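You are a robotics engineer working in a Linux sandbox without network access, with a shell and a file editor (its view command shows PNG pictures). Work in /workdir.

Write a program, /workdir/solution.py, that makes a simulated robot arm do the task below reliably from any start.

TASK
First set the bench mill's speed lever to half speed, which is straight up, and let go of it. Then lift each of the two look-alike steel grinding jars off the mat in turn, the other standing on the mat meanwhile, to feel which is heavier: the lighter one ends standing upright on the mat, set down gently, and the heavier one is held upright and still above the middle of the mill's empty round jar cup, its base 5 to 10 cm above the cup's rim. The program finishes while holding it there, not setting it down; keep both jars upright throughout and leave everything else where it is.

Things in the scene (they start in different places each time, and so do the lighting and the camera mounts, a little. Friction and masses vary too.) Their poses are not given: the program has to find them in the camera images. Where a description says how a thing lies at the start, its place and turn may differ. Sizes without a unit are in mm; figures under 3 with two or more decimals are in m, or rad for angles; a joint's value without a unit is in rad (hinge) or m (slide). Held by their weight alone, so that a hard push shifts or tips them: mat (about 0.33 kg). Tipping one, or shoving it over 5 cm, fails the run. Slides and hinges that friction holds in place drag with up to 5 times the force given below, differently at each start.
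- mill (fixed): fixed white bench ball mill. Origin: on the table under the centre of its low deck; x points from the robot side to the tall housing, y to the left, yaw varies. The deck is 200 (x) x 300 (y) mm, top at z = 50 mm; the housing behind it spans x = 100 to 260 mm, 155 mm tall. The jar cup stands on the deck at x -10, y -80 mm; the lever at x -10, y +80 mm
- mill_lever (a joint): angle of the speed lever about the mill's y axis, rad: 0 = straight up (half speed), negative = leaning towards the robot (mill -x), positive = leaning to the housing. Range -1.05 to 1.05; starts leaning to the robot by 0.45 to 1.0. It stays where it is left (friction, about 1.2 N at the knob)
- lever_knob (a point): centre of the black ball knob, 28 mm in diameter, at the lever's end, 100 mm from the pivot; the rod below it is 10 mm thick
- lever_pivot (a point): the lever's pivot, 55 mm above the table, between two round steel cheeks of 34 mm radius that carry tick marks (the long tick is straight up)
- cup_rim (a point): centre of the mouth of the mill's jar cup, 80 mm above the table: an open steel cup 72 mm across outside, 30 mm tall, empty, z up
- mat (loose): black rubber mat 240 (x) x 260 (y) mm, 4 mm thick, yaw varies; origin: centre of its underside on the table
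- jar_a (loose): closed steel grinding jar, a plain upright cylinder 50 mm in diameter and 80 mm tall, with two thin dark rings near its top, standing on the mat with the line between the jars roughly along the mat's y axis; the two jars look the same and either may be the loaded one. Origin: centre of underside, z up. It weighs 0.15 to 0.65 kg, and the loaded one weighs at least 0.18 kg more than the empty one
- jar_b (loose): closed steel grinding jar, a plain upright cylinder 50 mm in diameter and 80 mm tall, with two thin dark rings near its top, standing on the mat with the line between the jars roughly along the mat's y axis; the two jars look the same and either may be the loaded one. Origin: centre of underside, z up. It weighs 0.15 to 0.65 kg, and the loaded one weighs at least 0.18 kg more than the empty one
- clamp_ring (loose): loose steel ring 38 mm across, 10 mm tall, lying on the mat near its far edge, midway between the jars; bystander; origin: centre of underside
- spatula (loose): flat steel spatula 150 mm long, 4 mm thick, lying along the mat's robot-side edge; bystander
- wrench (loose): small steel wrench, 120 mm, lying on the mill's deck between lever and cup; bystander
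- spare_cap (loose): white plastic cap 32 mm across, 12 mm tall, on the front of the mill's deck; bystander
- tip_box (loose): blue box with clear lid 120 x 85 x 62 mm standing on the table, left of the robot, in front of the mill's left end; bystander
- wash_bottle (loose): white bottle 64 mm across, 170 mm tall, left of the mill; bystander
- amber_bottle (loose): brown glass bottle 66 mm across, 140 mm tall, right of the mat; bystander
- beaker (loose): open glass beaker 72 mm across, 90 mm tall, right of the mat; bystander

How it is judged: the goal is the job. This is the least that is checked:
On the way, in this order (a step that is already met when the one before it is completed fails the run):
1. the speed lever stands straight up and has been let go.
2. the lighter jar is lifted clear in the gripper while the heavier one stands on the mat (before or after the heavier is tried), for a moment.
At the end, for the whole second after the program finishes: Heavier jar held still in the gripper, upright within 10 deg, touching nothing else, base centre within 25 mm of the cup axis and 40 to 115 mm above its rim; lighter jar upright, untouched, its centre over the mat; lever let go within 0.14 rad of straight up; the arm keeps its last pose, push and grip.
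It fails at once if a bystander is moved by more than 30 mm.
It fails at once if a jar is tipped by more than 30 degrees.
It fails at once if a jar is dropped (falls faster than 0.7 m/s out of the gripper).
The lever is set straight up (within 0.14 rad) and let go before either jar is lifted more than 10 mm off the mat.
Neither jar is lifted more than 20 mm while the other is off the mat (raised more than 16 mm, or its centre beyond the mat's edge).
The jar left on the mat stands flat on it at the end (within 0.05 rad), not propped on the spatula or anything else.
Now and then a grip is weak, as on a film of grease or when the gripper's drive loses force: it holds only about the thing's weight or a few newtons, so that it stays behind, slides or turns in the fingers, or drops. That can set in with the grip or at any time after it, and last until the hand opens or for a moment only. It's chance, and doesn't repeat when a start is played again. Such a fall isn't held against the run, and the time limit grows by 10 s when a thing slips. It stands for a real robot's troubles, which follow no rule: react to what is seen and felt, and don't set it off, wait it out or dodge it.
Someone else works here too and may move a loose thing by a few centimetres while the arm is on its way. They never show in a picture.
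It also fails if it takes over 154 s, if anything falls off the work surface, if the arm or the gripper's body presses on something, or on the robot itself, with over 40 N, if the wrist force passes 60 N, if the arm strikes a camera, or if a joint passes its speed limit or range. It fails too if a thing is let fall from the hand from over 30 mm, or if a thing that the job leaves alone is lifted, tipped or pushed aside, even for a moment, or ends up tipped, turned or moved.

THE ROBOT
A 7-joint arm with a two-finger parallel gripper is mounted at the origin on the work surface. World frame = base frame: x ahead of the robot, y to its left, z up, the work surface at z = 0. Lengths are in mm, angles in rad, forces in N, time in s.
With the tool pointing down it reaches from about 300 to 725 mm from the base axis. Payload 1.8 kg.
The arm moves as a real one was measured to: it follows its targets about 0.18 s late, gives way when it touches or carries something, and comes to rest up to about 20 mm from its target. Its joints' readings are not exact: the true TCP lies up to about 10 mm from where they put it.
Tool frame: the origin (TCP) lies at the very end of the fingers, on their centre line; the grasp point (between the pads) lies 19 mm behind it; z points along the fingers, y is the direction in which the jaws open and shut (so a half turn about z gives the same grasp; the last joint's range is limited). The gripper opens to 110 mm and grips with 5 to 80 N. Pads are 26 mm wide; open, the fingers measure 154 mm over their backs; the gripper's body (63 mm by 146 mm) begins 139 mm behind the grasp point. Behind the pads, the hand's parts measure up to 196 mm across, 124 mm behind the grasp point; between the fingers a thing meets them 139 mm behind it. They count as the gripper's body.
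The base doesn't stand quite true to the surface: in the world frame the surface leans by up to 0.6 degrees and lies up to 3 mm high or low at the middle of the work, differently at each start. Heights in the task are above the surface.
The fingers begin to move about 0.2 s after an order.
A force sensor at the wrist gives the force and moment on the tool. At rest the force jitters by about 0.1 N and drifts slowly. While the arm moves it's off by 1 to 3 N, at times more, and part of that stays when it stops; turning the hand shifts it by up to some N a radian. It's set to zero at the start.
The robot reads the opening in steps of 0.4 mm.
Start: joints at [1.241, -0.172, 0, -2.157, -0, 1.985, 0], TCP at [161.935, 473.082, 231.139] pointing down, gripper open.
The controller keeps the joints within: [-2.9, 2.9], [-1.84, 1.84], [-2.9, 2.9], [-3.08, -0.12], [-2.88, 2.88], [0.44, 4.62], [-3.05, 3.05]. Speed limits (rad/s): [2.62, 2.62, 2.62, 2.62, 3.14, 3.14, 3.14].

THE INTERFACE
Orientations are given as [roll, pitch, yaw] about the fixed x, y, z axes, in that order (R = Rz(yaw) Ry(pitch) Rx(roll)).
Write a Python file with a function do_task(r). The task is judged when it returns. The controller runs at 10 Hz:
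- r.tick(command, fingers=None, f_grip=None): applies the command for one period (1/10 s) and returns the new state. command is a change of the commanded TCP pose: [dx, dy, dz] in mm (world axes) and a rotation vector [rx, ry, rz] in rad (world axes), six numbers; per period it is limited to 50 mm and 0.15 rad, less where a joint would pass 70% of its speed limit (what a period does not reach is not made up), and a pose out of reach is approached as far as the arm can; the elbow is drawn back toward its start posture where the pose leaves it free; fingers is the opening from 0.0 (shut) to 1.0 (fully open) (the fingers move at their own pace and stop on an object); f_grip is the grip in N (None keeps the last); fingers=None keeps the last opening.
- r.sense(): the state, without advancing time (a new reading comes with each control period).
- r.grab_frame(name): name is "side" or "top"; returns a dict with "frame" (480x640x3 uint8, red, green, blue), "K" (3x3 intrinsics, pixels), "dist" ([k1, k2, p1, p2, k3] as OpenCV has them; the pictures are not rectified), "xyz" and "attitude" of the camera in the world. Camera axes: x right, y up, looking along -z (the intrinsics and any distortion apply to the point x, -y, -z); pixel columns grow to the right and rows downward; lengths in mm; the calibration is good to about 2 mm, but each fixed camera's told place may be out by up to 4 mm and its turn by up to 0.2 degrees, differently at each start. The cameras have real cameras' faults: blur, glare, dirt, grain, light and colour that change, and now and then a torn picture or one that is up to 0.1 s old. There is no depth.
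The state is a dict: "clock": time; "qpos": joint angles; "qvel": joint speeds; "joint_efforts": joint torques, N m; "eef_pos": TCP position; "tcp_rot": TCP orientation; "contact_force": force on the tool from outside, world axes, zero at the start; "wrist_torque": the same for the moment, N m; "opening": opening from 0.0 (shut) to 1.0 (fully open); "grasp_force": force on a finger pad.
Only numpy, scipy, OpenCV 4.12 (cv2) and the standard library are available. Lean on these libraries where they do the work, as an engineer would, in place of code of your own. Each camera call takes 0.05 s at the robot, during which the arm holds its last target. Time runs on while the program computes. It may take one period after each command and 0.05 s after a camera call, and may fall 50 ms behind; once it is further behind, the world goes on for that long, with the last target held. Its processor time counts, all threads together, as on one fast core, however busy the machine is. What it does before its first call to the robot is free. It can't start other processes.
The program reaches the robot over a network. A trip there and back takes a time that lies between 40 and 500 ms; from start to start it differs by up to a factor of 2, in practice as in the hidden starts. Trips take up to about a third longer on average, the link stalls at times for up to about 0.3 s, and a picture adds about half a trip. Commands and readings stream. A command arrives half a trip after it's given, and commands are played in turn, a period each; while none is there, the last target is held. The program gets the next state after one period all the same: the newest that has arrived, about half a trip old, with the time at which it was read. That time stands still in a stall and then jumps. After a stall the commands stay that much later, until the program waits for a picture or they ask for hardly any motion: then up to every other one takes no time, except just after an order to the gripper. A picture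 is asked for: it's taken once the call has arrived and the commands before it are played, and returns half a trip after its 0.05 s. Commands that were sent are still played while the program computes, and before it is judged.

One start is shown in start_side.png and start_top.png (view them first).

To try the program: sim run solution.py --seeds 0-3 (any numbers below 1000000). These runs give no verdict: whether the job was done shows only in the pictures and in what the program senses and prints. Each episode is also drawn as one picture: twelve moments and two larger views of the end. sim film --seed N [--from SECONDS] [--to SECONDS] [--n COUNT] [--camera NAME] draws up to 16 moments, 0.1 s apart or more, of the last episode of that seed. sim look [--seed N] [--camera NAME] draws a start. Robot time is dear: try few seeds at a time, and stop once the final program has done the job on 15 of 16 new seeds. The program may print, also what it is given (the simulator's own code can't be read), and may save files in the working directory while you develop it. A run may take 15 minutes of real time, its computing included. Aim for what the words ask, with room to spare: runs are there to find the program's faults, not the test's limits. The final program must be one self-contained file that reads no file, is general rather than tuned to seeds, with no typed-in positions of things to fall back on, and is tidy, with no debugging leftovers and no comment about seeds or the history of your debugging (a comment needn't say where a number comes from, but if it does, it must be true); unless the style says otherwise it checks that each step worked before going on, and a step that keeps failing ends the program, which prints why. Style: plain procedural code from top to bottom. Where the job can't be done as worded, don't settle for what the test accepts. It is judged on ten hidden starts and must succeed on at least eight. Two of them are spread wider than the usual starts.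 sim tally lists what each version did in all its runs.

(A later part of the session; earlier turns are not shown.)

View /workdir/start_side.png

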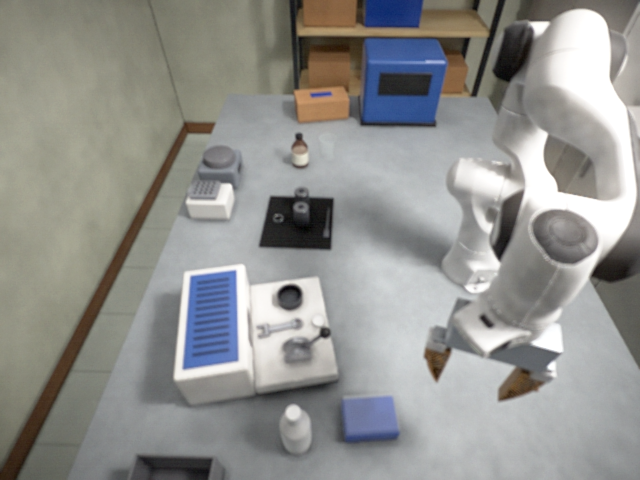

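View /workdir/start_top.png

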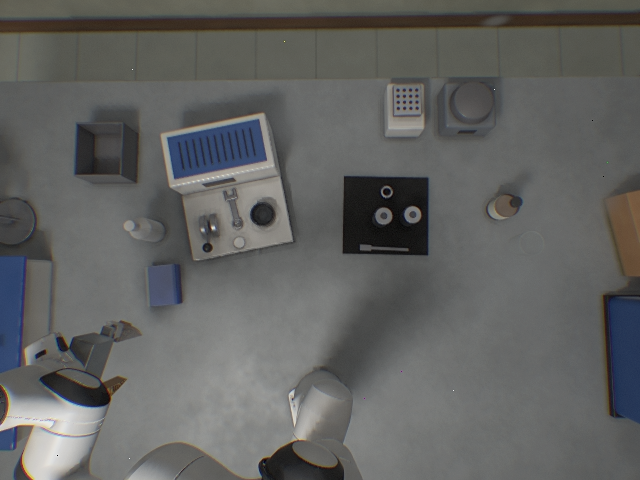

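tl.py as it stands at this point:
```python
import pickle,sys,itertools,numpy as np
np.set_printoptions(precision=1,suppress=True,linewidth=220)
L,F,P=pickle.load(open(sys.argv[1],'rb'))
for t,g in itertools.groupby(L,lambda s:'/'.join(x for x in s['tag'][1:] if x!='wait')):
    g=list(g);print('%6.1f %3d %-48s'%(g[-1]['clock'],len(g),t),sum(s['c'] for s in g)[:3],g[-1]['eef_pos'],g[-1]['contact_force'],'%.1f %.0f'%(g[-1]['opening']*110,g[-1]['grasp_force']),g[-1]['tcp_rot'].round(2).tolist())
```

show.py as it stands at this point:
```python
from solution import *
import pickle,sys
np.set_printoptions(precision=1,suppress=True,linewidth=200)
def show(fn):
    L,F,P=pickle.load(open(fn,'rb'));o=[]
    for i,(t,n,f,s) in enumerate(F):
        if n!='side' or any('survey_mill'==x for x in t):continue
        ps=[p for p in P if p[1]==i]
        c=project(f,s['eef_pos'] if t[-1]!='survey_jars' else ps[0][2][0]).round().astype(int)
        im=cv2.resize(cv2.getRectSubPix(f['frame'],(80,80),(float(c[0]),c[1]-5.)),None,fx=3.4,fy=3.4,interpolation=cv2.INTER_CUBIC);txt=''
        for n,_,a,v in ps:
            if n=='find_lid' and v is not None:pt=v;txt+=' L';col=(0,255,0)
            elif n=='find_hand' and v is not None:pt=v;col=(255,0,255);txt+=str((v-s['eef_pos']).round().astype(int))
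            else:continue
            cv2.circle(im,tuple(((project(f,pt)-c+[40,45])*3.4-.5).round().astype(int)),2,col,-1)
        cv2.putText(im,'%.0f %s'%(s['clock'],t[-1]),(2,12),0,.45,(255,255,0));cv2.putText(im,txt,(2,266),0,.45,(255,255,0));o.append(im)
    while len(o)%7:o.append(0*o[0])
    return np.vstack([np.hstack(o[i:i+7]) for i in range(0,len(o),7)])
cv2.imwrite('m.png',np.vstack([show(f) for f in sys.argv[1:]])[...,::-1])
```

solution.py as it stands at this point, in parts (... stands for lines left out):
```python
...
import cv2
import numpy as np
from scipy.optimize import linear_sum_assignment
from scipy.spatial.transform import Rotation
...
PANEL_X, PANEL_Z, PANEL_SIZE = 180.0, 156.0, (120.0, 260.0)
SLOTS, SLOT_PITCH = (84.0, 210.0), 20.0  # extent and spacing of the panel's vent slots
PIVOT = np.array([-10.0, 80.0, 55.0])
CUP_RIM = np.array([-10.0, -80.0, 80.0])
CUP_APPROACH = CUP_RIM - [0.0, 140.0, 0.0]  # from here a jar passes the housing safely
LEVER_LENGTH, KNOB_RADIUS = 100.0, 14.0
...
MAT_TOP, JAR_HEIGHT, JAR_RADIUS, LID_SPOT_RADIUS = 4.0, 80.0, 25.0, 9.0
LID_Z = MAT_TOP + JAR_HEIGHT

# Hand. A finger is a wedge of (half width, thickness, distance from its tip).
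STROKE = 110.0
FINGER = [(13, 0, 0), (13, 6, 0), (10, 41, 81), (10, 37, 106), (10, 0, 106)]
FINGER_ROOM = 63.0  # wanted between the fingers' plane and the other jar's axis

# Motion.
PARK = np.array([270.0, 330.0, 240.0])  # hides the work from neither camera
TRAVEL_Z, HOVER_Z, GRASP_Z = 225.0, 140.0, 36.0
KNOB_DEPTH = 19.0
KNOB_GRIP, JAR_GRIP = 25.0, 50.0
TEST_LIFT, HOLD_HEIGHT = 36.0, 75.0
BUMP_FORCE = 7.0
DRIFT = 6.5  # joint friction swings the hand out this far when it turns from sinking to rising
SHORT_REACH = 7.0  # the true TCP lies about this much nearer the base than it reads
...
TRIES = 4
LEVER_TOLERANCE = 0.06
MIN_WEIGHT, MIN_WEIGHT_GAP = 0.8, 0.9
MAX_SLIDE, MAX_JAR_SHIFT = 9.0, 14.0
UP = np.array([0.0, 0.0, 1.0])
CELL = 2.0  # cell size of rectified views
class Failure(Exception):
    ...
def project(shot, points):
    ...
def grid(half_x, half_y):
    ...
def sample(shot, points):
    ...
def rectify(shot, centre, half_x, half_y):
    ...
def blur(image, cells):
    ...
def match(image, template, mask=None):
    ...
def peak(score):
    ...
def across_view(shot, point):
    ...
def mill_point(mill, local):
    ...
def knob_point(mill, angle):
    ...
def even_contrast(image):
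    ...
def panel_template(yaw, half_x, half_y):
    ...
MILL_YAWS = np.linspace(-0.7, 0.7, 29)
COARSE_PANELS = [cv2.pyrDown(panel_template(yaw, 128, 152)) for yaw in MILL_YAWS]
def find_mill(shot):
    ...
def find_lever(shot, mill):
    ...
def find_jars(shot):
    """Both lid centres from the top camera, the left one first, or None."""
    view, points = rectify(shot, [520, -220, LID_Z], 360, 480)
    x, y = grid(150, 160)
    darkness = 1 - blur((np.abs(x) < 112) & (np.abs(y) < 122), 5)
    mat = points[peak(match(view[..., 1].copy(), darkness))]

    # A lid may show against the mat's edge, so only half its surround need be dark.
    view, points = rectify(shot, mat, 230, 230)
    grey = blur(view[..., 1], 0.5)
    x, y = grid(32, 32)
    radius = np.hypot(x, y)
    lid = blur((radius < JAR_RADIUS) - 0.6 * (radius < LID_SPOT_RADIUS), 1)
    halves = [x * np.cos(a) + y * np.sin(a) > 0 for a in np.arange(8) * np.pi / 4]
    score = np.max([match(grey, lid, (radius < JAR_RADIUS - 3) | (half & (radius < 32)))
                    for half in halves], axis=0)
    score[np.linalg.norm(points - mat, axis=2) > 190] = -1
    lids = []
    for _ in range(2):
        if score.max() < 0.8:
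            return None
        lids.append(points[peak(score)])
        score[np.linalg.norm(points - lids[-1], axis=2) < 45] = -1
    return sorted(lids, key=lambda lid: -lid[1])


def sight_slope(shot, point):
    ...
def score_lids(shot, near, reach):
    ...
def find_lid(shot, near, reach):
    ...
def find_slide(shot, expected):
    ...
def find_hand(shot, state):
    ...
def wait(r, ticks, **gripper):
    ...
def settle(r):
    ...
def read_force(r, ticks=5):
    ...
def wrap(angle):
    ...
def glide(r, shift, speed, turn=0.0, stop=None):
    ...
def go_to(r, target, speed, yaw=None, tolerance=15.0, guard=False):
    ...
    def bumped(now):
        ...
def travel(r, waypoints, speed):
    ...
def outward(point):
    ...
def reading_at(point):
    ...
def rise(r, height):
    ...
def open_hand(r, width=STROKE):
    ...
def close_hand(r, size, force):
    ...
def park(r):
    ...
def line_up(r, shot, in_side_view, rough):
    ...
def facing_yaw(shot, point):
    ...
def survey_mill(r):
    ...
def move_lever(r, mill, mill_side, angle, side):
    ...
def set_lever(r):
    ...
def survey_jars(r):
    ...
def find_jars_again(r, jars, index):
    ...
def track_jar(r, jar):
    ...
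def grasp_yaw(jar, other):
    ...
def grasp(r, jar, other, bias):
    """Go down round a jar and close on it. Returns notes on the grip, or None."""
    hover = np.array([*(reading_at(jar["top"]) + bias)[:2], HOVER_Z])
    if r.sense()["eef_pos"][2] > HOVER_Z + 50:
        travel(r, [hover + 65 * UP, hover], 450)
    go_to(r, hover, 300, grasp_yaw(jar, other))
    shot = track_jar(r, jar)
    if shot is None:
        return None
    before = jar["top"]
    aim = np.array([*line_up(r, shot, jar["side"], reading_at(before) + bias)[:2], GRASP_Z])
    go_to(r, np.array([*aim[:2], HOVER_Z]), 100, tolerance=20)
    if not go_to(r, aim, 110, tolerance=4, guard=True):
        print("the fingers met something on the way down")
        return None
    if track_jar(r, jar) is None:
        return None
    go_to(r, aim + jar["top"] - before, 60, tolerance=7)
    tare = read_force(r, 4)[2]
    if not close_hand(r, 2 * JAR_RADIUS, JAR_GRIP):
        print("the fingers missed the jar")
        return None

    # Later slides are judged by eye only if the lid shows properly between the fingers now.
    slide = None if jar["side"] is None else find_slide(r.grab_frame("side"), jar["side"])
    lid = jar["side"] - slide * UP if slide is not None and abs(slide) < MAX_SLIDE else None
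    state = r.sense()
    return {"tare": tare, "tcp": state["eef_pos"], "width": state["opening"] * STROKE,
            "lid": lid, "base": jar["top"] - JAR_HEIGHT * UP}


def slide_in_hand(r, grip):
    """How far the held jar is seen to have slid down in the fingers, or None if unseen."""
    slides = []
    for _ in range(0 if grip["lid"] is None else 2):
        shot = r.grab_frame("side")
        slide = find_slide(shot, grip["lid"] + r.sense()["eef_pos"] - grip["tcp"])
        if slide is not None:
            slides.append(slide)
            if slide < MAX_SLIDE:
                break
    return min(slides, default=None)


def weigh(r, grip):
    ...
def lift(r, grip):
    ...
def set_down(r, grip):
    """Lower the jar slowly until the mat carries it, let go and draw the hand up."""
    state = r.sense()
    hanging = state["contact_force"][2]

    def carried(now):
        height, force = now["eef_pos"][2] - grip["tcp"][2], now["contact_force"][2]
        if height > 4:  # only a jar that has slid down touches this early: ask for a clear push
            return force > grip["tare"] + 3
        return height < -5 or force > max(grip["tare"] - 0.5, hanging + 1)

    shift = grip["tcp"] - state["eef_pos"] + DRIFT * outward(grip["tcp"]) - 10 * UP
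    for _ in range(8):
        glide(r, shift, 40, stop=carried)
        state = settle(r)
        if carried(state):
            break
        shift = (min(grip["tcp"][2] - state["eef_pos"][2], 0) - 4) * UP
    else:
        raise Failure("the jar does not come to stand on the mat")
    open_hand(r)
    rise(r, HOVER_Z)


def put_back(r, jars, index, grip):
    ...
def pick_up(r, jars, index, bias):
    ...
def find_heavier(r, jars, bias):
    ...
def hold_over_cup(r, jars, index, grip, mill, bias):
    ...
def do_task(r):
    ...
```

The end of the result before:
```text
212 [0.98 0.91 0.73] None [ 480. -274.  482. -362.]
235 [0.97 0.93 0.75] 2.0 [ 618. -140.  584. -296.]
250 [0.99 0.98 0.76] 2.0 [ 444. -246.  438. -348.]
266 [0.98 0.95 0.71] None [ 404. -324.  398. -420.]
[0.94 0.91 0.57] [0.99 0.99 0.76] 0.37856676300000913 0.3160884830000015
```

```bash
cd /workdir; sed -i 's/if score.max() < 0.8:/if score.max() < 0.82:/' solution.py; mv d/r_* old/; cat solution.py wrap.txt > dev.py; sim run dev.py --seeds 105,217,224,227,239,266 | grep -v -e drawn -e printed; python3 fin.py d/r_*; sim tally | tail -2
```

View /workdir/m.png

```text
seed 105: ran (66.38 s, 0.31 s of it while the program computed)
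  peaks (forces smoothed over 0.04 s; joint_speed as a share of its limit): {'wrist_N': 8.18, 'joint_speed': 0.38}
    1.1 lever at -0.50 rad
    24.9 lever at 0.02 rad
    41.6 felt 2.35 N, slid 0 mm
    58.4 felt 5.11 N, slid 2 mm
    63.8 felt 4.91 N, slid 0 mm
    63.8 holding the heavier jar over the cup
    64.9 d/r_1799217747618.pkl
seed 217: ran (88.03 s, 0.29 s of it while the program computed)
  peaks (forces smoothed over 0.04 s; joint_speed as a share of its limit): {'wrist_N': 9.61, 'joint_speed': 0.37}
    1.2 lever at -0.71 rad
    25.0 lever at 0.02 rad
    41.3 felt 5.41 N, lid not seen
    60.8 felt 2.55 N, lid not seen
    78.5 felt 5.65 N, lid not seen
    85.2 felt 5.43 N, lid not seen
    85.2 holding the heavier jar over the cup
    86.5 d/r_1799217774142.pkl
seed 224: ran (119.1 s, 0.29 s of it while the program computed)
  peaks (forces smoothed over 0.04 s; joint_speed as a share of its limit): {'wrist_N': 8.22, 'joint_speed': 0.38}
    1.6 lever at -0.77 rad
    27.1 lever at -0.01 rad
    46.7 felt 5.68 N, slid 2 mm
    68.4 felt 2.48 N, slid 11 mm
    68.4 the grip did not hold
    88.0 felt 2.45 N, slid -0 mm
    108.5 felt 5.61 N, lid not seen
    115.8 felt 5.55 N, lid not seen
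    115.8 holding the heavier jar over the cup
    117.5 d/r_1799217807829.pkl
seed 227: ran (70.53 s, 0.42 s of it while the program computed)
  peaks (forces smoothed over 0.04 s; joint_speed as a share of its limit): {'wrist_N': 8.41, 'joint_speed': 0.41}
    1.4 lever at -0.45 rad
    25.6 lever at 0.00 rad
    44.3 felt 2.04 N, slid 0 mm
    62.9 felt 5.86 N, slid 2 mm
    67.5 felt 5.67 N, slid 2 mm
    67.5 holding the heavier jar over the cup
    69.0 d/r_1799217747461.pkl
seed 239: ran (83.04 s, 0.3 s of it while the program computed)
  peaks (forces smoothed over 0.04 s; joint_speed as a share of its limit): {'wrist_N': 11.48, 'joint_speed': 0.37}
    1.0 lever at -0.52 rad
    23.5 lever at 0.00 rad
    40.7 felt 2.24 N, lid not seen
    40.7 the grip did not hold
    56.9 felt 1.99 N, lid not seen
    74.7 felt 5.82 N, lid not seen
    80.6 felt 5.75 N, lid not seen
    80.6 holding the heavier jar over the cup
    81.6 d/r_1799217858314.pkl
seed 266: ran (74.1 s, 0.38 s of it while the program computed)
  peaks (forces smoothed over 0.04 s; joint_speed as a share of its limit): {'wrist_N': 8.71, 'joint_speed': 0.37}
    1.4 lever at -0.54 rad
    26.9 lever at 0.02 rad
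    45.0 felt 2.30 N, slid 1 mm
    62.6 felt 4.56 N, slid -0 mm
    71.2 felt 4.54 N, slid -2 mm
    71.2 holding the heavier jar over the cup
    72.6 d/r_1799217836136.pkl
6 run
d/r_1799217747461.pkl lid-ideal [-2.  6.  0.] lever end -0.01 tilt 1.0 open 47.304977375565606 unseen 0
d/r_1799217747618.pkl lid-ideal [  2. -10.   0.] lever end 0.01 tilt 0.3 open 47.304977375565606 unseen 0
d/r_1799217774142.pkl lid-ideal [ 0. -4.  0.] lever end 0.00 tilt 2.4 open 47.304977375565606 unseen 4
d/r_1799217807829.pkl lid-ideal [28.  8.  0.] lever end -0.01 tilt 2.3 open 47.304977375565606 unseen 0
d/r_1799217836136.pkl lid-ideal [-2.  2.  0.] lever end 0.01 tilt 1.8 open 47.304977375565606 unseen 0
d/r_1799217858314.pkl lid-ideal [-20.   0.   0.] lever end 0.00 tilt 2.1 open 46.253755656108595 unseen 3
version 10, dev.py: 6 runs, on seeds 105,217,224,227,239,266; peak wrist force 12 N, highest fall 0 mm, largest shift of a thing to be left alone 0 mm
The program as it stands hasn't run.
```

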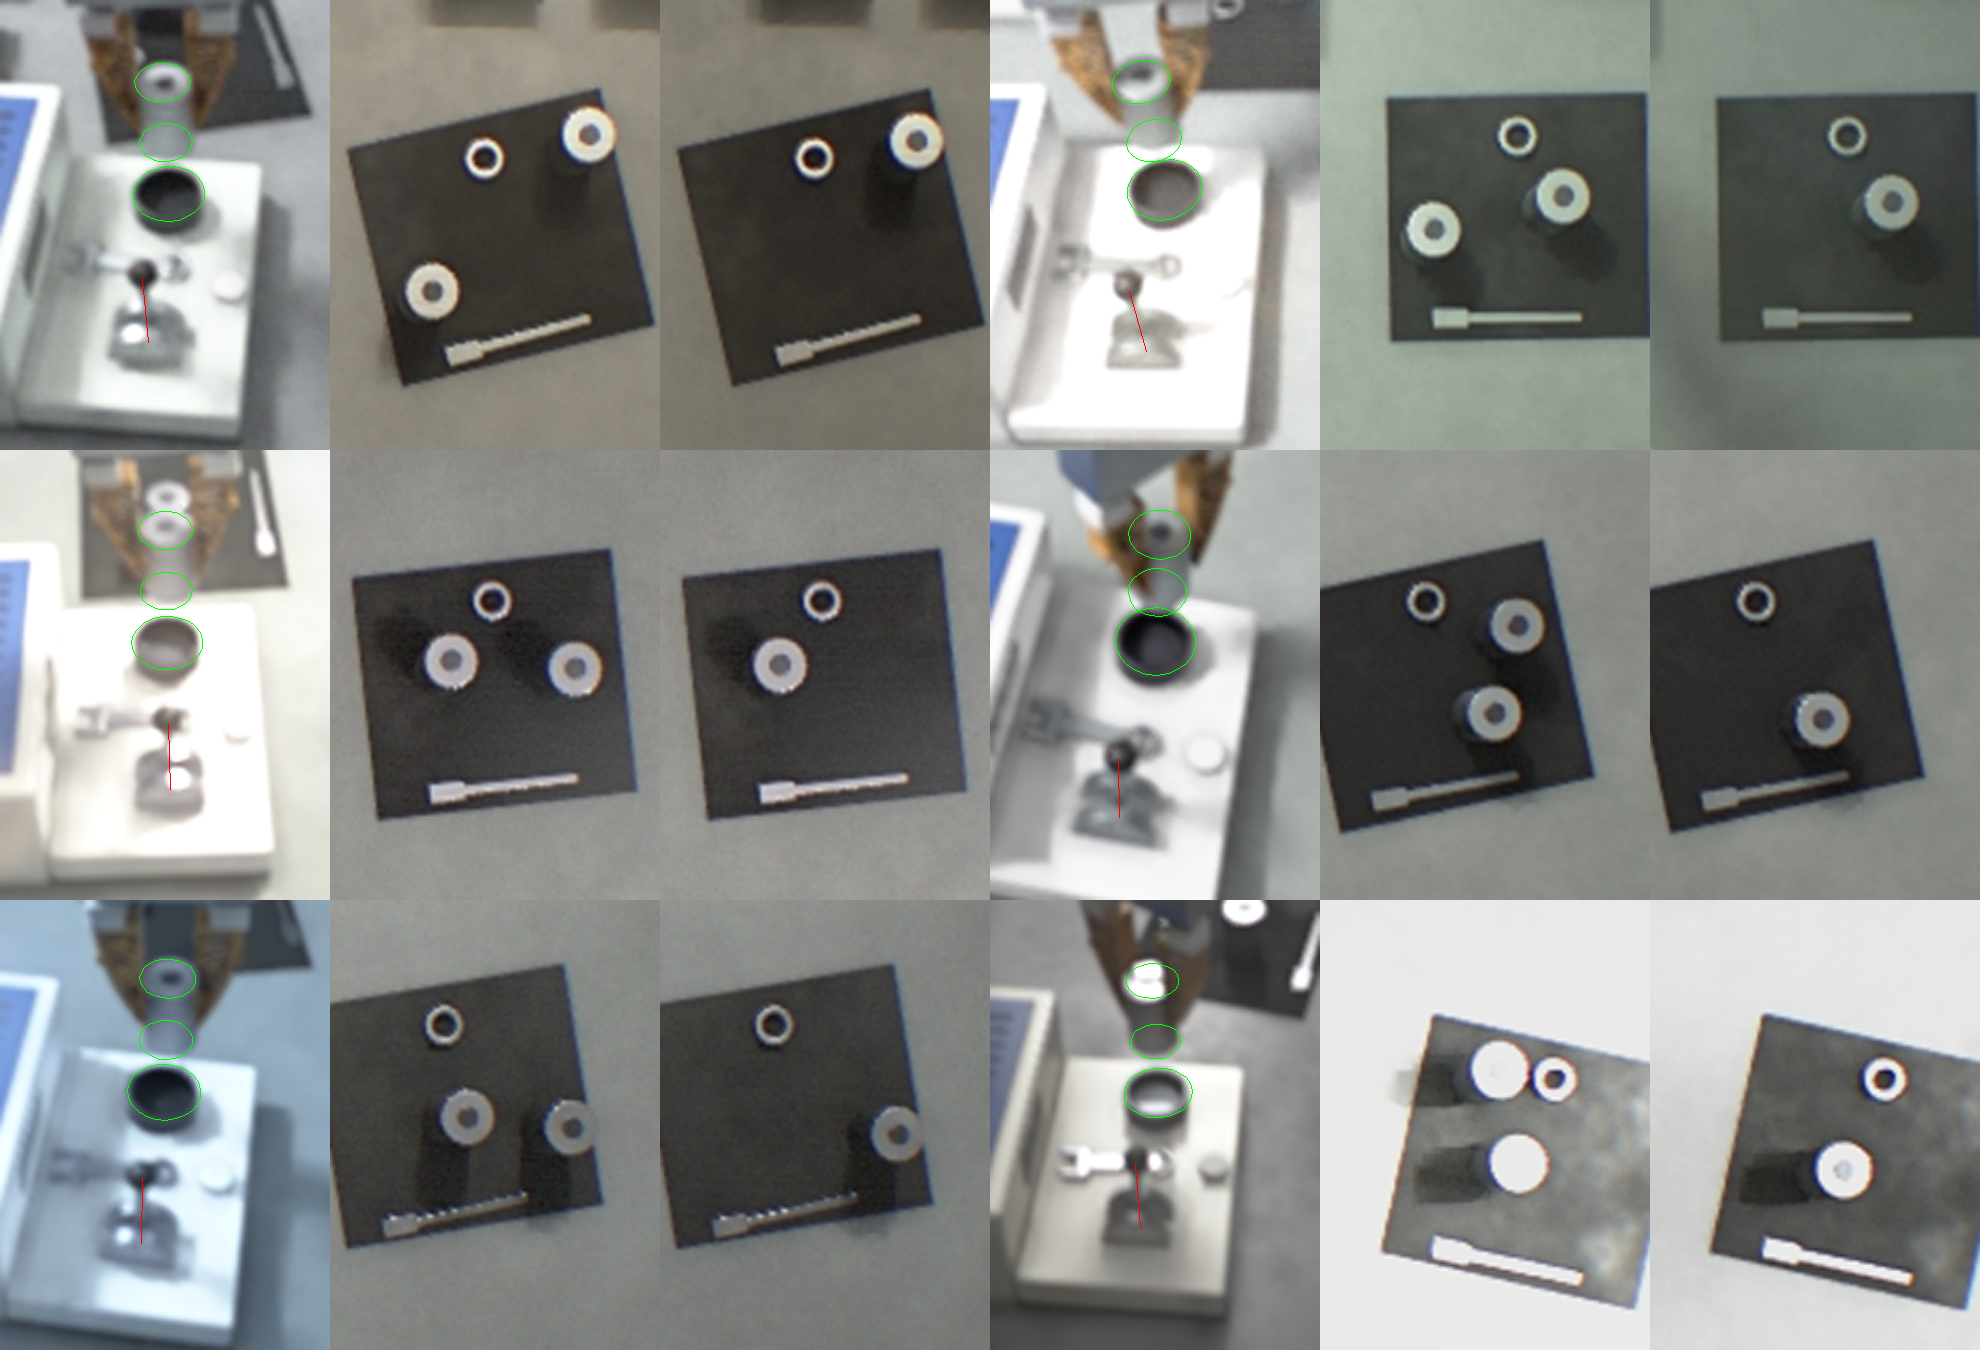

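```bash
cd /workdir; python3 tl.py d/r_1799217858314.pkl | awk '$1>35 && $1<47'; python3 tl.py d/r_1799217807829.pkl | awk '$1>62 && $1<74'; python3 - <<'E'
import pickle,glob,numpy as np
np.set_printoptions(precision=1,suppress=True,linewidth=200)
for fn in sorted(glob.glob('d/r_*')):
    L,F,P=pickle.load(open(fn,'rb'));o=[]
    for i,(a,b) in enumerate(zip(L,L[1:])):
        if 'close_hand' in a['tag'] and 'close_hand' not in b['tag']:g=a['eef_pos']
        if 'set_down' in b['tag'] and 'open_hand' in b['tag'] and 'open_hand' not in a['tag']:
            S=[s for s in L[max(0,i-45):i] if 'set_down' in s['tag']];k=[j for j,s in enumerate(S) if s['eef_pos'][2]<a['eef_pos'][2]+.7][0]
            v=(S[k-3]['eef_pos'][2]-S[k-1]['eef_pos'][2])/(S[k-1]['clock']-S[k-3]['clock']+1e-6)
            o+=[a['eef_pos']-g,'v%.0f'%v,a['contact_force']]
    print(*o)
E
python3 show.py d/r_1799217807829.pkl d/r_1799217858314.pkl
```

View /workdir/m.png

```text
  35.1  10 pick_up/grasp/go_to/settle                       [0. 0. 0.] [ 432.4 -366.7   37. ] [-0.3  0.1  0.3] 110.0 0 [-3.12, -0.01, 0.91]
  36.1   4 pick_up/grasp/read_force                         [0. 0. 0.] [ 432.4 -366.7   36.9] [-0.1  0.   0.1] 110.0 0 [-3.12, -0.01, 0.91]
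  36.9   8 pick_up/grasp/close_hand                         [0. 0. 0.] [ 432.4 -366.7   36.8] [-0.2 -0.1  0.2] 63.1 0 [-3.12, -0.01, 0.91]
  37.7   8 pick_up/grasp/close_hand/settle                  [0. 0. 0.] [ 433.2 -367.4   37.1] [-1.   0.7  4.5] 47.7 49 [-3.12, -0.01, 0.91]
  39.4  12 pick_up/lift/glide                               [-5.   4.2 51. ] [ 436.9 -370.3   55.1] [-0.3 -0.1 -3. ] 47.3 23 [-3.14, -0.01, 0.91]
  40.2   8 pick_up/lift/settle                              [0. 0. 0.] [ 435.  -368.4   77.2] [-0.4  0.  -2. ] 47.3 23 [3.14, -0.01, 0.91]
  40.7   5 pick_up/weigh/read_force                         [0. 0. 0.] [ 435.  -368.3   77.2] [-0.4 -0.1 -2. ] 47.3 23 [3.14, -0.01, 0.91]
  42.6  19 pick_up/put_back/set_down/glide                  [  3.1  -3.2 -50.1] [ 428.8 -364.3   44. ] [-0.5 -0.1 -1.7] 47.3 23 [-3.11, -0.01, 0.91]
  43.4   8 pick_up/put_back/set_down/settle                 [0. 0. 0.] [ 429.2 -364.8   37. ] [-1.1  0.7  1.3] 47.3 23 [-3.11, -0.01, 0.91]
  44.2   8 pick_up/put_back/set_down/open_hand              [0. 0. 0.] [ 430.3 -365.6   37.3] [ 0.1  0.3 -0. ] 109.0 0 [-3.12, -0.01, 0.91]
  44.9   7 pick_up/put_back/set_down/rise/glide             [ -5.    4.2 107.7] [ 433.4 -367.9   45.5] [-0.5  0.2 -2. ] 110.0 0 [-3.13, -0.01, 0.91]
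  45.9  10 pick_up/put_back/set_down/rise/settle            [0. 0. 0.] [ 432.9 -366.1  144.1] [-0.2 -0.2 -0.1] 110.0 0 [3.13, -0.02, 0.91]
  62.3   8 pick_up/grasp/close_hand                         [0. 0. 0.] [ 417.1 -320.8   37.6] [ 0.3 -0.4  0.4] 105.1 0 [-3.14, -0.03, 2.32]
  63.1   8 pick_up/grasp/close_hand/settle                  [0. 0. 0.] [ 418.4 -319.9   37.7] [-0.2  0.5  2.8] 47.3 50 [-3.14, -0.03, 2.32]
  65.2  12 pick_up/lift/glide                               [-5.2  3.9 51. ] [ 420.6 -321.5   42.5] [-0.2 -0.6 -2.6] 47.3 50 [3.14, -0.02, 2.32]
  66.2  10 pick_up/lift/settle                              [0. 0. 0.] [ 419.7 -320.2   77.8] [ 0.2 -0.5 -2.3] 47.3 50 [3.14, -0.01, 2.32]
  68.4   5 pick_up/weigh/read_force                         [0. 0. 0.] [ 419.7 -320.3   77.8] [ 0.2 -0.5 -2.4] 47.3 50 [3.14, -0.01, 2.32]
  70.3  19 pick_up/put_back/set_down/glide                  [  3.9  -3.6 -50.1] [ 413.8 -316.6   53.5] [ 0.8 -0.5 -2.2] 47.3 50 [-3.14, -0.03, 2.32]
  71.1   8 pick_up/put_back/set_down/settle                 [0. 0. 0.] [ 415.1 -318.    37.8] [-0.2  0.3  0.3] 47.3 50 [-3.14, -0.03, 2.32]
  72.1  10 pick_up/put_back/set_down/open_hand              [0. 0. 0.] [ 416.3 -319.    38.2] [ 0.1 -0.4  0.4] 107.9 0 [-3.14, -0.03, 2.32]
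  72.8   7 pick_up/put_back/set_down/rise/glide             [ -5.2   4.  106.8] [ 416.3 -319.    38.2] [ 0.3 -0.2  0.2] 110.0 0 [-3.14, -0.03, 2.32]
[-5.3  2.4  0.2] v31 [-0.6  0.6 -0. ]
[-4.2  1.4  0.2] v24 [-0.9  0.3  1.5]
[-6.1  3.4  0.3] v34 [-1.9  1.4  2.1] [-2.8  1.1  0.2] v26 [-1.3  0.7  1.8]
[-5.7  3.3  0.2] v31 [-1.6  0.9  1.9] [-3.3  1.8  0.2] v29 [-0.2  0.3  0.3] [-1.   0.8  0.2] v28 [-0.6  0.3  1.1]
[-4.1  3.4  0.1] v28 [-0.3  0.6  1.4]
[-4.   2.6 -0.1] v27 [-1.1  0.7  1.3] [-1.1  0.9  0.1] v27 [-1.8  1.3  2.8]
```

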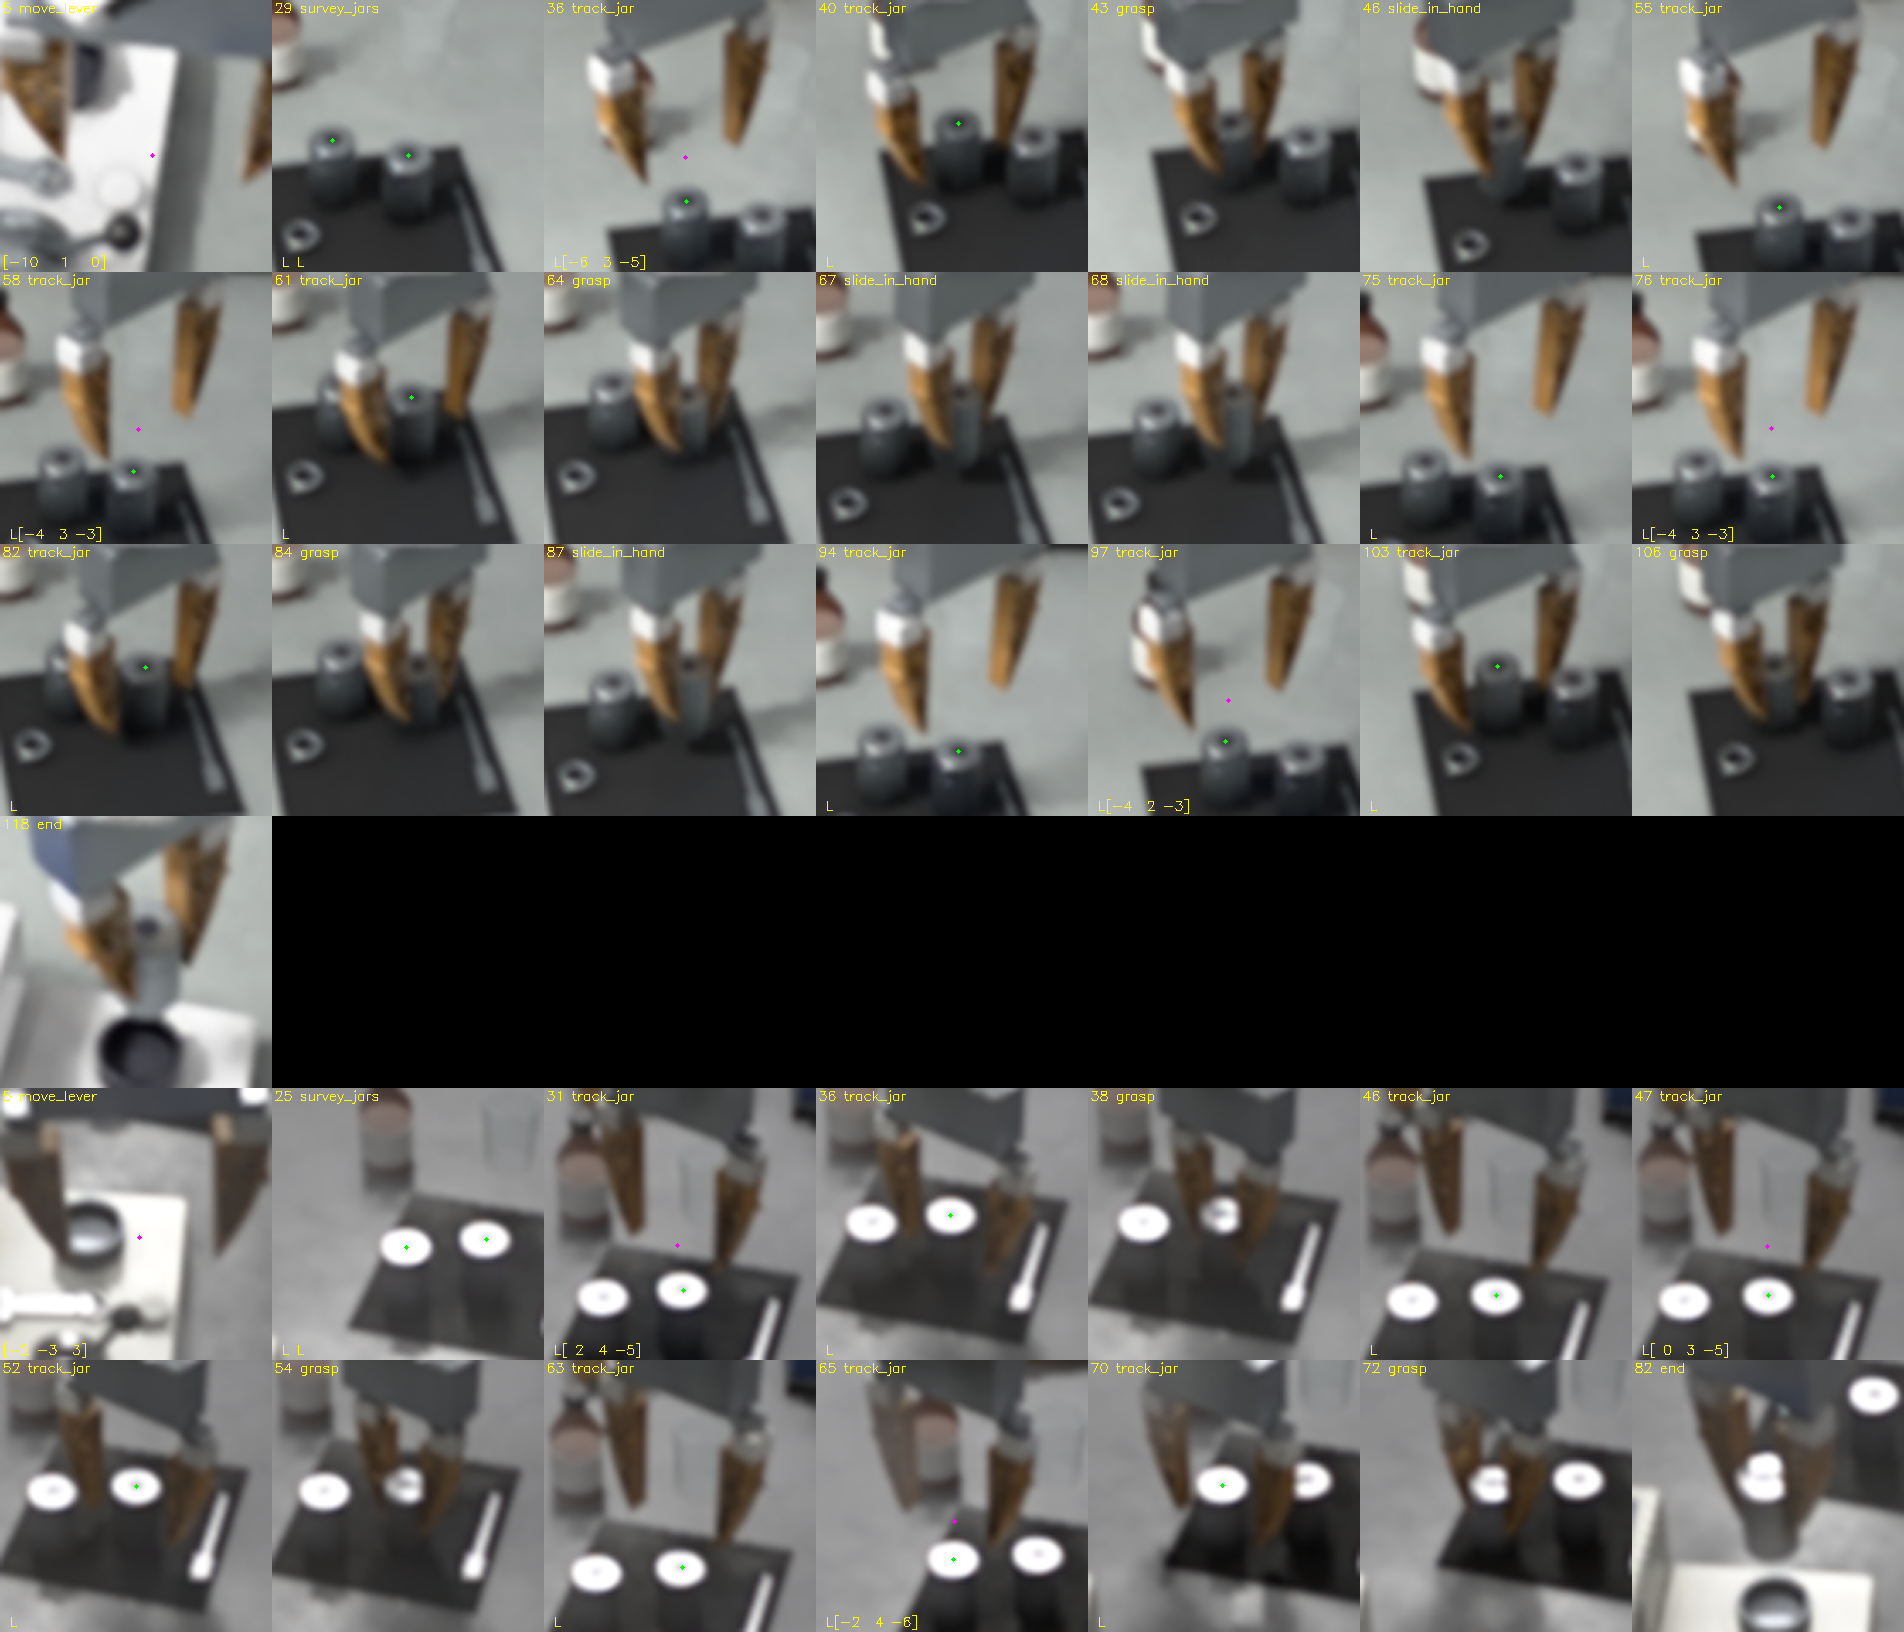

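```bash
cd /workdir; python3 - <<'E'
s=open('solution.py').read()
def rep(a,b):
    global s
    assert s.count(a)==1,a
    s=s.replace(a,b)
rep('''    go_to(r, hover, 300, grasp_yaw(jar, other))
''','''    yaw = grasp_yaw(jar, other)
    go_to(r, hover, 300, yaw)
''')
rep('''    slide = None if jar["side"] is None else find_slide(r.grab_frame("side"), jar["side"])
    lid = jar["side"] - slide * UP if slide is not None and abs(slide) < MAX_SLIDE else None
''','''    lid = None
    if jar["side"] is not None and abs(yaw - jar["yaw"]) < 0.55:
        slide = find_slide(r.grab_frame("side"), jar["side"])
        if slide is not None and abs(slide) < MAX_SLIDE:
            lid = jar["side"] - slide * UP
''')
rep('''+ DRIFT * outward(grip["tcp"]) - 10 * UP''','''+ 1.5 * DRIFT * outward(grip["tcp"]) - 10 * UP''')
rep('''    slides = []
    for _ in range(0 if grip["lid"] is None else 2):''','''    if grip["lid"] is None:
        return None
    slides = []
    for _ in range(2):''')
rep("Lengths are in mm","Lengths are in mm") 
rep("# hides the work from neither camera","# here the arm leaves both cameras a free view")
open('solution.py','w').write(s)
E
sed -n '205,$p' solution.py; awk 'length>100' solution.py
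```

```text
    sight = shot["xyz"] - point
    return np.array([*sight[:2], 0.0]) / sight[2]


def score_lids(shot, near, reach):
    """Side view on the level of near: cell positions, match of a lid, match of lid and wall."""
    view, points = rectify(shot, near, reach + 60, reach + 60)
    grey = blur(np.log(view[..., 1:].mean(axis=2).clip(0) + 10), 0.8)
    x, y = grid(56, 56)
    radius = np.hypot(x, y)
    slope = sight_slope(shot, near)
    jar = np.zeros(x.shape, bool)
    for depth in np.linspace(0, 28, 6):
        jar |= np.hypot(x - depth * slope[0], y - depth * slope[1]) < JAR_RADIUS - 2

    # A ring, brightest at its near edge, round a dark spot and above a dark wall.
    nearness = (x * slope[0] + y * slope[1]) / np.linalg.norm(slope) / JAR_RADIUS
    ring = (radius < JAR_RADIUS) * (1 + 0.35 * nearness)
    lid = blur(ring - 1.3 * (radius < LID_SPOT_RADIUS), 1.5)
    return points, match(grey, lid, radius < 2 * LID_SPOT_RADIUS), match(grey, lid, jar)


def find_lid(shot, near, reach):
    """Where the side camera shows the lid of a jar standing on the mat, or None."""
    points, lid_score, jar_score = score_lids(shot, near, reach)
    score = (lid_score + jar_score) / 2
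    score[np.linalg.norm(points - near, axis=2) > reach] = -1
    return points[peak(score)] if score.max() > 0.6 else None


def find_slide(shot, expected):
    """How far below expected the side camera shows a held jar's lid, or None."""
    points, score, _ = score_lids(shot, expected, 80)
    slope = sight_slope(shot, expected)
    slide = (points - expected) @ slope / (slope @ slope)
    aside = (points - expected) @ across_view(shot, expected)
    score[(slide < -20) | (slide > 50) | (np.abs(aside) > 14)] = -1
    return slide[peak(score)] if score.max() > 0.6 else None


def find_hand(shot, state):
    """Where the picture shows the TCP, from the orange fingers, or None."""
    tcp = state["eef_pos"]
    hand = Rotation.from_euler("xyz", state["tcp_rot"])
    sight = (tcp - shot["xyz"]) / np.linalg.norm(tcp - shot["xyz"])
    right = across_view(shot, tcp)
    axes = np.array([np.cross(sight, right), right])
    points = tcp + np.dstack(grid(140, 140)) @ axes
    view = blur(sample(shot, points), 1.2)
    view /= np.median(view, axis=(0, 1)) + 1
    orange = np.clip((view[..., 0] - view[..., 2]) / (view.sum(2) + 1.5), 0.02, 0.12)
    template = np.zeros(grid(114, 114)[0].shape, np.float32)
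    for side in (-1, 1):
        corners = [[edge * width, side * (STROKE / 2 * state["opening"] + thickness), -back]
                   for edge in (-1, 1) for width, thickness, back in FINGER]
        rays = tcp + hand.apply(corners) - shot["xyz"]
        flat = rays @ axes.T * ((tcp - shot["xyz"]) @ sight / (rays @ sight))[:, None]
        cells = flat[:, ::-1] / CELL + template.shape[0] // 2
        cv2.fillConvexPoly(template, cv2.convexHull(np.rint(16 * cells).astype(np.int32)), 1, shift=4)
    score = match(orange, blur(template, 1.5))
    return points[peak(score)] if score.max() > 0.6 else None


# ---------------------------------------------------------------- motion

def wait(r, ticks, **gripper):
    return [r.tick(np.zeros(6), **gripper) for _ in range(ticks)]


def settle(r):
    """Wait until the commands under way are played and the arm is still."""
    states = wait(r, 8)
    for _ in range(20):
        old, new = states[-3], states[-1]
        if new["clock"] - old["clock"] > 0.15 and np.linalg.norm(new["eef_pos"] - old["eef_pos"]) < 0.5:
            break
        states += wait(r, 1)
    return states[-1]


def read_force(r, ticks=5):
    return np.mean([s["contact_force"] for s in wait(r, ticks)], axis=0)


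def wrap(angle):
    return (angle + np.pi) % (2 * np.pi) - np.pi


def glide(r, shift, speed, turn=0.0, stop=None):
    """Shift and turn the target smoothly. False if stop(state) cut that short."""
    ticks = int(np.ceil(max(2, 15 * np.linalg.norm(shift) / speed, 12 * abs(turn))))
    phase = np.linspace(0, 1, ticks + 1)
    for share in np.diff(3 * phase ** 2 - 2 * phase ** 3):
        state = r.tick(share * np.array([*shift, 0, 0, turn]))
        if stop and stop(state):
            return False
    return True


def go_to(r, target, speed, yaw=None, tolerance=15.0, guard=False):
    """Bring the measured TCP to target. With guard, back off and return False on a bump."""
    state = r.sense()
    free = state["contact_force"]

    def bumped(now):
        return guard and np.linalg.norm(now["contact_force"] - free) > BUMP_FORCE

    for attempt in range(4):
        error = target - state["eef_pos"]
        turn = 0.0 if yaw is None or attempt else wrap(yaw - state["tcp_rot"][2])
        if np.linalg.norm(error) < tolerance and abs(turn) < 0.1:
            break
        if not glide(r, error, speed, turn, bumped) or bumped(state := settle(r)):
            glide(r, 50 * UP, 250)
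            settle(r)
            return False
    return True


def travel(r, waypoints, speed):
    """Pass roughly through the waypoints and come to rest."""
    for shift in np.diff([r.sense()["eef_pos"], *waypoints], axis=0):
        glide(r, shift, speed)
    settle(r)


def outward(point):
    """Level unit vector pointing away from the robot's base."""
    return np.array([*point[:2], 0.0]) / np.hypot(*point[:2])


def reading_at(point):
    """What the TCP reads when it is truly at point."""
    return point + SHORT_REACH * outward(point)


def rise(r, height):
    """Go straight up until the TCP is at least about this high."""
    for attempt in range(3):
        tcp = r.sense()["eef_pos"]
        if tcp[2] > height - 15:
            return
        glide(r, (height + 5 - tcp[2]) * UP - (attempt == 0) * DRIFT * outward(tcp), 250)
        settle(r)


def open_hand(r, width=STROKE):
    wait(r, 5, fingers=width / STROKE)
    for _ in range(25):
        if wait(r, 1)[0]["opening"] * STROKE > width - 4:
            return
    raise Failure("the gripper does not open")


def close_hand(r, size, force):
    """Close slowly on a thing of this size. True if it is between the pads."""
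    for width in np.arange(size + 22, size - 10, -5.0):
        wait(r, 1, fingers=width / STROKE, f_grip=force)
    wait(r, 1, fingers=0.0)
    return size - 7 < settle(r)["opening"] * STROKE < size + 4


def park(r):
    rise(r, TRAVEL_Z)
    wait(r, 1, fingers=1.0)
    go_to(r, PARK, 450, np.pi / 2, tolerance=40)


def line_up(r, shot, in_side_view, rough):
    """Correct rough across the line of sight so that the fingers meet what the picture shows."""
    state = r.sense()
    hand = find_hand(shot, state)
    if hand is None or in_side_view is None:
        return rough
    axis = across_view(shot, rough)
    return rough + axis * ((in_side_view - (hand - state["eef_pos"]) - rough) @ axis)


def facing_yaw(shot, point):
    """Hand yaw at which the side camera looks between the fingers."""
    sight = shot["xyz"] - point
    return np.arctan2(sight[1], sight[0])


# ---------------------------------------------------------------- lever

def survey_mill(r):
    """Mill pose in the top and the side camera, lever angle and the side picture.

    The cameras must agree; one that keeps failing to find the mill is done without.
    """
    for attempt in range(TRIES):
        shots = [r.grab_frame("top"), r.grab_frame("side")]
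        found = [(shot, mill) for shot in shots if (mill := find_mill(shot)) is not None]
        if len(found) < (2 if attempt < 2 else 1):
            continue
        mill, mill_side = found[0][1], found[-1][1]
        if np.linalg.norm((mill - mill_side)[:2]) > 25 or abs(mill[2] - mill_side[2]) > 0.05:
            continue
        angles, contrasts = np.array([find_lever(*view) for view in found]).T
        agreeing = np.abs(angles - angles[np.argmax(contrasts)]) < 0.15
        if contrasts.max() > (0.03 if agreeing.sum() == 2 else 0.3):
            weights = contrasts.clip(0) * agreeing
            return mill, mill_side, np.average(angles, weights=weights), shots[1]
    raise Failure("the mill and its lever cannot be made out")


def move_lever(r, mill, mill_side, angle, side):
    """Grip the knob, swing it upright and let go.

    The fixed lever centres the hand on itself, which shows the sideways bias between
    the arm and the top camera. Returns that bias, or None if the knob was missed.
    """
    knob = knob_point(mill, angle)
    go_to(r, np.array([*knob[:2], TRAVEL_Z]), 350, facing_yaw(side, knob), tolerance=25)
    aim = line_up(r, r.grab_frame("side"), knob_point(mill_side, angle), reading_at(knob))
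    aim = aim - KNOB_DEPTH * UP
    wait(r, 1, fingers=80 / STROKE)
    go_to(r, np.array([*aim[:2], TRAVEL_Z - 15]), 200, mill[2])

    bias = None
    if go_to(r, aim, 130, tolerance=3.5, guard=True) and close_hand(r, 2 * KNOB_RADIUS, KNOB_GRIP):
        start = r.sense()["eef_pos"]
        forward, left = Rotation.from_euler("z", mill[2]).as_matrix().T[:2]
        bias = left * ((start - reading_at(knob)) @ left)
        for _ in range(4):
            lean = (knob + r.sense()["eef_pos"] - start - knob_point(mill, 0)) @ forward
            now = np.arcsin(np.clip(lean / LEVER_LENGTH, -0.95, 0.95))
            if abs(now) < 0.02:
                break
            arc = [knob_point(mill, a) for a in np.linspace(now, 0, 3 + int(abs(now) / 0.05))]
            for step in np.diff(arc, axis=0):
                r.tick([*step, 0, 0, 0])
            if settle(r)["opening"] * STROKE < KNOB_RADIUS:
                break
    open_hand(r, 80)
    park(r)
    return bias


def set_lever(r):
    """Set the lever upright. Returns the mill's pose and the arm's sideways bias."""
    bias = np.zeros(3)
    for attempt in range(TRIES + 1):
        mill, mill_side, angle, side = survey_mill(r)
        print(f"lever at {angle:.2f} rad")
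        if abs(angle) < LEVER_TOLERANCE + 0.01 * attempt:
            return mill, bias
        if attempt < TRIES:
            felt = move_lever(r, mill, mill_side, angle, side)
            bias = bias if felt is None else felt
    raise Failure("the lever does not end up upright")


# ---------------------------------------------------------------- jars

def survey_jars(r):
    """Park, and note for each jar where the two cameras show its lid."""
    park(r)
    for attempt in range(TRIES + 2):
        lids = find_jars(r.grab_frame("top"))
        if lids is None:
            continue
        side = r.grab_frame("side")
        jars = [{"top": lid, "side": find_lid(side, lid, 22), "yaw": facing_yaw(side, lid)}
                for lid in lids]
        if attempt > 0 or all(jar["side"] is not None for jar in jars):
            return jars
    raise Failure("two upright jars cannot be seen on the mat")


def find_jars_again(r, jars, index):
    """Look for the jars afresh after one of them was not where it was expected."""
    fresh = survey_jars(r)
    moves = np.array([[np.linalg.norm(new["top"] - old["top"]) for new in fresh] for old in jars])
    for i, j in zip(*linear_sum_assignment(moves ** 2)):
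        if moves[i, j] < 6 and (i == index or jars[i]["side"] is None):
            fresh[j]["side"] = None  # it never moved, so the side camera misleads here
        jars[i] = fresh[j]


def track_jar(r, jar):
    """Follow a standing jar's small shifts. Returns the side picture, or None if it is gone."""
    for _ in range(2):
        shot = r.grab_frame("side")
        if jar["side"] is None:
            return shot
        lid = find_lid(shot, jar["side"], 40)
        if lid is not None and np.linalg.norm(lid - jar["side"]) < MAX_JAR_SHIFT:
            jar.update(top=jar["top"] + lid - jar["side"], side=lid)
            return shot
    print("the jar is not where it was")
    return None


def grasp_yaw(jar, other):
    """The yaw nearest to facing the camera that keeps the fingers clear of the other jar."""
    gap = (other["top"] - jar["top"])[:2]
    yaws = jar["yaw"] + np.array(sorted(np.arange(-1.0, 1.01, 0.1), key=abs))
    room = np.abs(gap @ [np.cos(yaws), np.sin(yaws)])
    return yaws[np.argmax(np.minimum(room, FINGER_ROOM))]


def grasp(r, jar, other, bias):
    """Go down round a jar and close on it. Returns notes on the grip, or None."""
    hover = np.array([*(reading_at(jar["top"]) + bias)[:2], HOVER_Z])
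    if r.sense()["eef_pos"][2] > HOVER_Z + 50:
        travel(r, [hover + 65 * UP, hover], 450)
    yaw = grasp_yaw(jar, other)
    go_to(r, hover, 300, yaw)
    shot = track_jar(r, jar)
    if shot is None:
        return None
    before = jar["top"]
    aim = np.array([*line_up(r, shot, jar["side"], reading_at(before) + bias)[:2], GRASP_Z])
    go_to(r, np.array([*aim[:2], HOVER_Z]), 100, tolerance=20)
    if not go_to(r, aim, 110, tolerance=4, guard=True):
        print("the fingers met something on the way down")
        return None
    if track_jar(r, jar) is None:
        return None
    go_to(r, aim + jar["top"] - before, 60, tolerance=7)
    tare = read_force(r, 4)[2]
    if not close_hand(r, 2 * JAR_RADIUS, JAR_GRIP):
        print("the fingers missed the jar")
        return None

    # Later slides are judged by eye only if the lid shows properly between the fingers now.
    lid = None
    if jar["side"] is not None and abs(yaw - jar["yaw"]) < 0.55:
        slide = find_slide(r.grab_frame("side"), jar["side"])
        if slide is not None and abs(slide) < MAX_SLIDE:
            lid = jar["side"] - slide * UP
    state = r.sense()
    return {"tare": tare, "tcp": state["eef_pos"], "width": state["opening"] * STROKE,
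            "lid": lid, "base": jar["top"] - JAR_HEIGHT * UP}


def slide_in_hand(r, grip):
    """How far the held jar is seen to have slid down in the fingers, or None if unseen."""
    if grip["lid"] is None:
        return None
    slides = []
    for _ in range(2):
        shot = r.grab_frame("side")
        slide = find_slide(shot, grip["lid"] + r.sense()["eef_pos"] - grip["tcp"])
        if slide is not None:
            slides.append(slide)
            if slide < MAX_SLIDE:
                break
    return min(slides, default=None)


def weigh(r, grip):
    """The weight of the jar in the resting hand, or None if it has slipped."""
    slide = slide_in_hand(r, grip)
    weight = grip["tare"] - read_force(r)[2]
    narrowing = grip["width"] - r.sense()["opening"] * STROKE
    print(f"felt {weight:.2f} N,", "lid not seen" if slide is None else f"slid {slide:.0f} mm")
    if weight < MIN_WEIGHT or narrowing > 3 or (slide is not None and slide > MAX_SLIDE):
        return None
    return weight


def lift(r, grip):
    """Lift the gripped jar clear of the mat."""
    glide(r, (TEST_LIFT + 15) * UP - DRIFT * outward(grip["tcp"]), 70)
    short = grip["tcp"][2] + TEST_LIFT - settle(r)["eef_pos"][2]
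    if short > 6:
        glide(r, short * UP, 70)
        settle(r)


def set_down(r, grip):
    """Lower the jar slowly until the mat carries it, let go and draw the hand up."""
    state = r.sense()
    hanging = state["contact_force"][2]

    def carried(now):
        height, force = now["eef_pos"][2] - grip["tcp"][2], now["contact_force"][2]
        if height > 4:  # only a jar that has slid down touches this early: ask for a clear push
            return force > grip["tare"] + 3
        return height < -5 or force > max(grip["tare"] - 0.5, hanging + 1)

    shift = grip["tcp"] - state["eef_pos"] + 1.5 * DRIFT * outward(grip["tcp"]) - 10 * UP
    for _ in range(8):
        glide(r, shift, 40, stop=carried)
        state = settle(r)
        if carried(state):
            break
        shift = (min(grip["tcp"][2] - state["eef_pos"][2], 0) - 4) * UP
    else:
        raise Failure("the jar does not come to stand on the mat")
    open_hand(r)
    rise(r, HOVER_Z)


def put_back(r, jars, index, grip):
    """Stand the held jar where it came from and check that it stays there."""
    set_down(r, grip)
    if track_jar(r, jars[index]) is None:
        find_jars_again(r, jars, index)


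def pick_up(r, jars, index, bias):
    """Lift one jar clear of the mat. Returns the grip and the jar's weight."""
    for _ in range(TRIES):
        grip = grasp(r, jars[index], jars[1 - index], bias)
        if grip is None:
            open_hand(r)
            find_jars_again(r, jars, index)
            continue
        lift(r, grip)
        weight = weigh(r, grip)
        if weight is not None and r.sense()["grasp_force"] > JAR_GRIP / 2:
            return grip, weight
        print("the grip did not hold")
        put_back(r, jars, index, grip)
    raise Failure("a jar cannot be picked up")


def find_heavier(r, jars, bias):
    """Weigh the jars in turn. Returns the heavier's index, and the grip if it is still held."""
    for _ in range(2):
        grip, first = pick_up(r, jars, 1, bias)
        put_back(r, jars, 1, grip)
        grip, second = pick_up(r, jars, 0, bias)
        if second - first > MIN_WEIGHT_GAP:
            return 0, grip
        put_back(r, jars, 0, grip)
        if first - second > MIN_WEIGHT_GAP:
            return 1, None
    raise Failure("the jars' weights cannot be told apart")


def hold_over_cup(r, jars, index, grip, mill, bias):
    """Carry the jar over the cup; if it slips on the way, take it back and grip it afresh."""
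    for _ in range(TRIES):
        if grip is None:
            grip, _ = pick_up(r, jars, index, bias)
        goal = mill_point(mill, CUP_RIM + HOLD_HEIGHT * UP)
        target = grip["tcp"] + reading_at(goal) - reading_at(grip["base"])
        beside = target + mill_point(mill, CUP_APPROACH) - mill_point(mill, CUP_RIM)
        above = np.array([*grip["tcp"][:2], target[2]])
        travel(r, [above, beside, target], 300)
        go_to(r, target, 100, tolerance=5)
        if weigh(r, grip) is not None:
            return
        print("the jar slipped on the way to the cup")
        if r.sense()["opening"] * STROKE > JAR_RADIUS:
            travel(r, [beside, above], 300)
            go_to(r, grip["tcp"] + 65 * UP, 150, tolerance=8)
            put_back(r, jars, index, grip)
        else:
            find_jars_again(r, jars, index)
        grip = None
    raise Failure("the jar keeps slipping")


def do_task(r):
    try:
        mill, bias = set_lever(r)
        jars = survey_jars(r)
        heavier, grip = find_heavier(r, jars, bias)
        hold_over_cup(r, jars, heavier, grip, mill, bias)
        print("holding the heavier jar over the cup")
    except Failure as reason:
        print(f"giving up: {reason}")
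        cv2.fillConvexPoly(template, cv2.convexHull(np.rint(16 * cells).astype(np.int32)), 1, shift=4)
        if new["clock"] - old["clock"] > 0.15 and np.linalg.norm(new["eef_pos"] - old["eef_pos"]) < 0.5:
```

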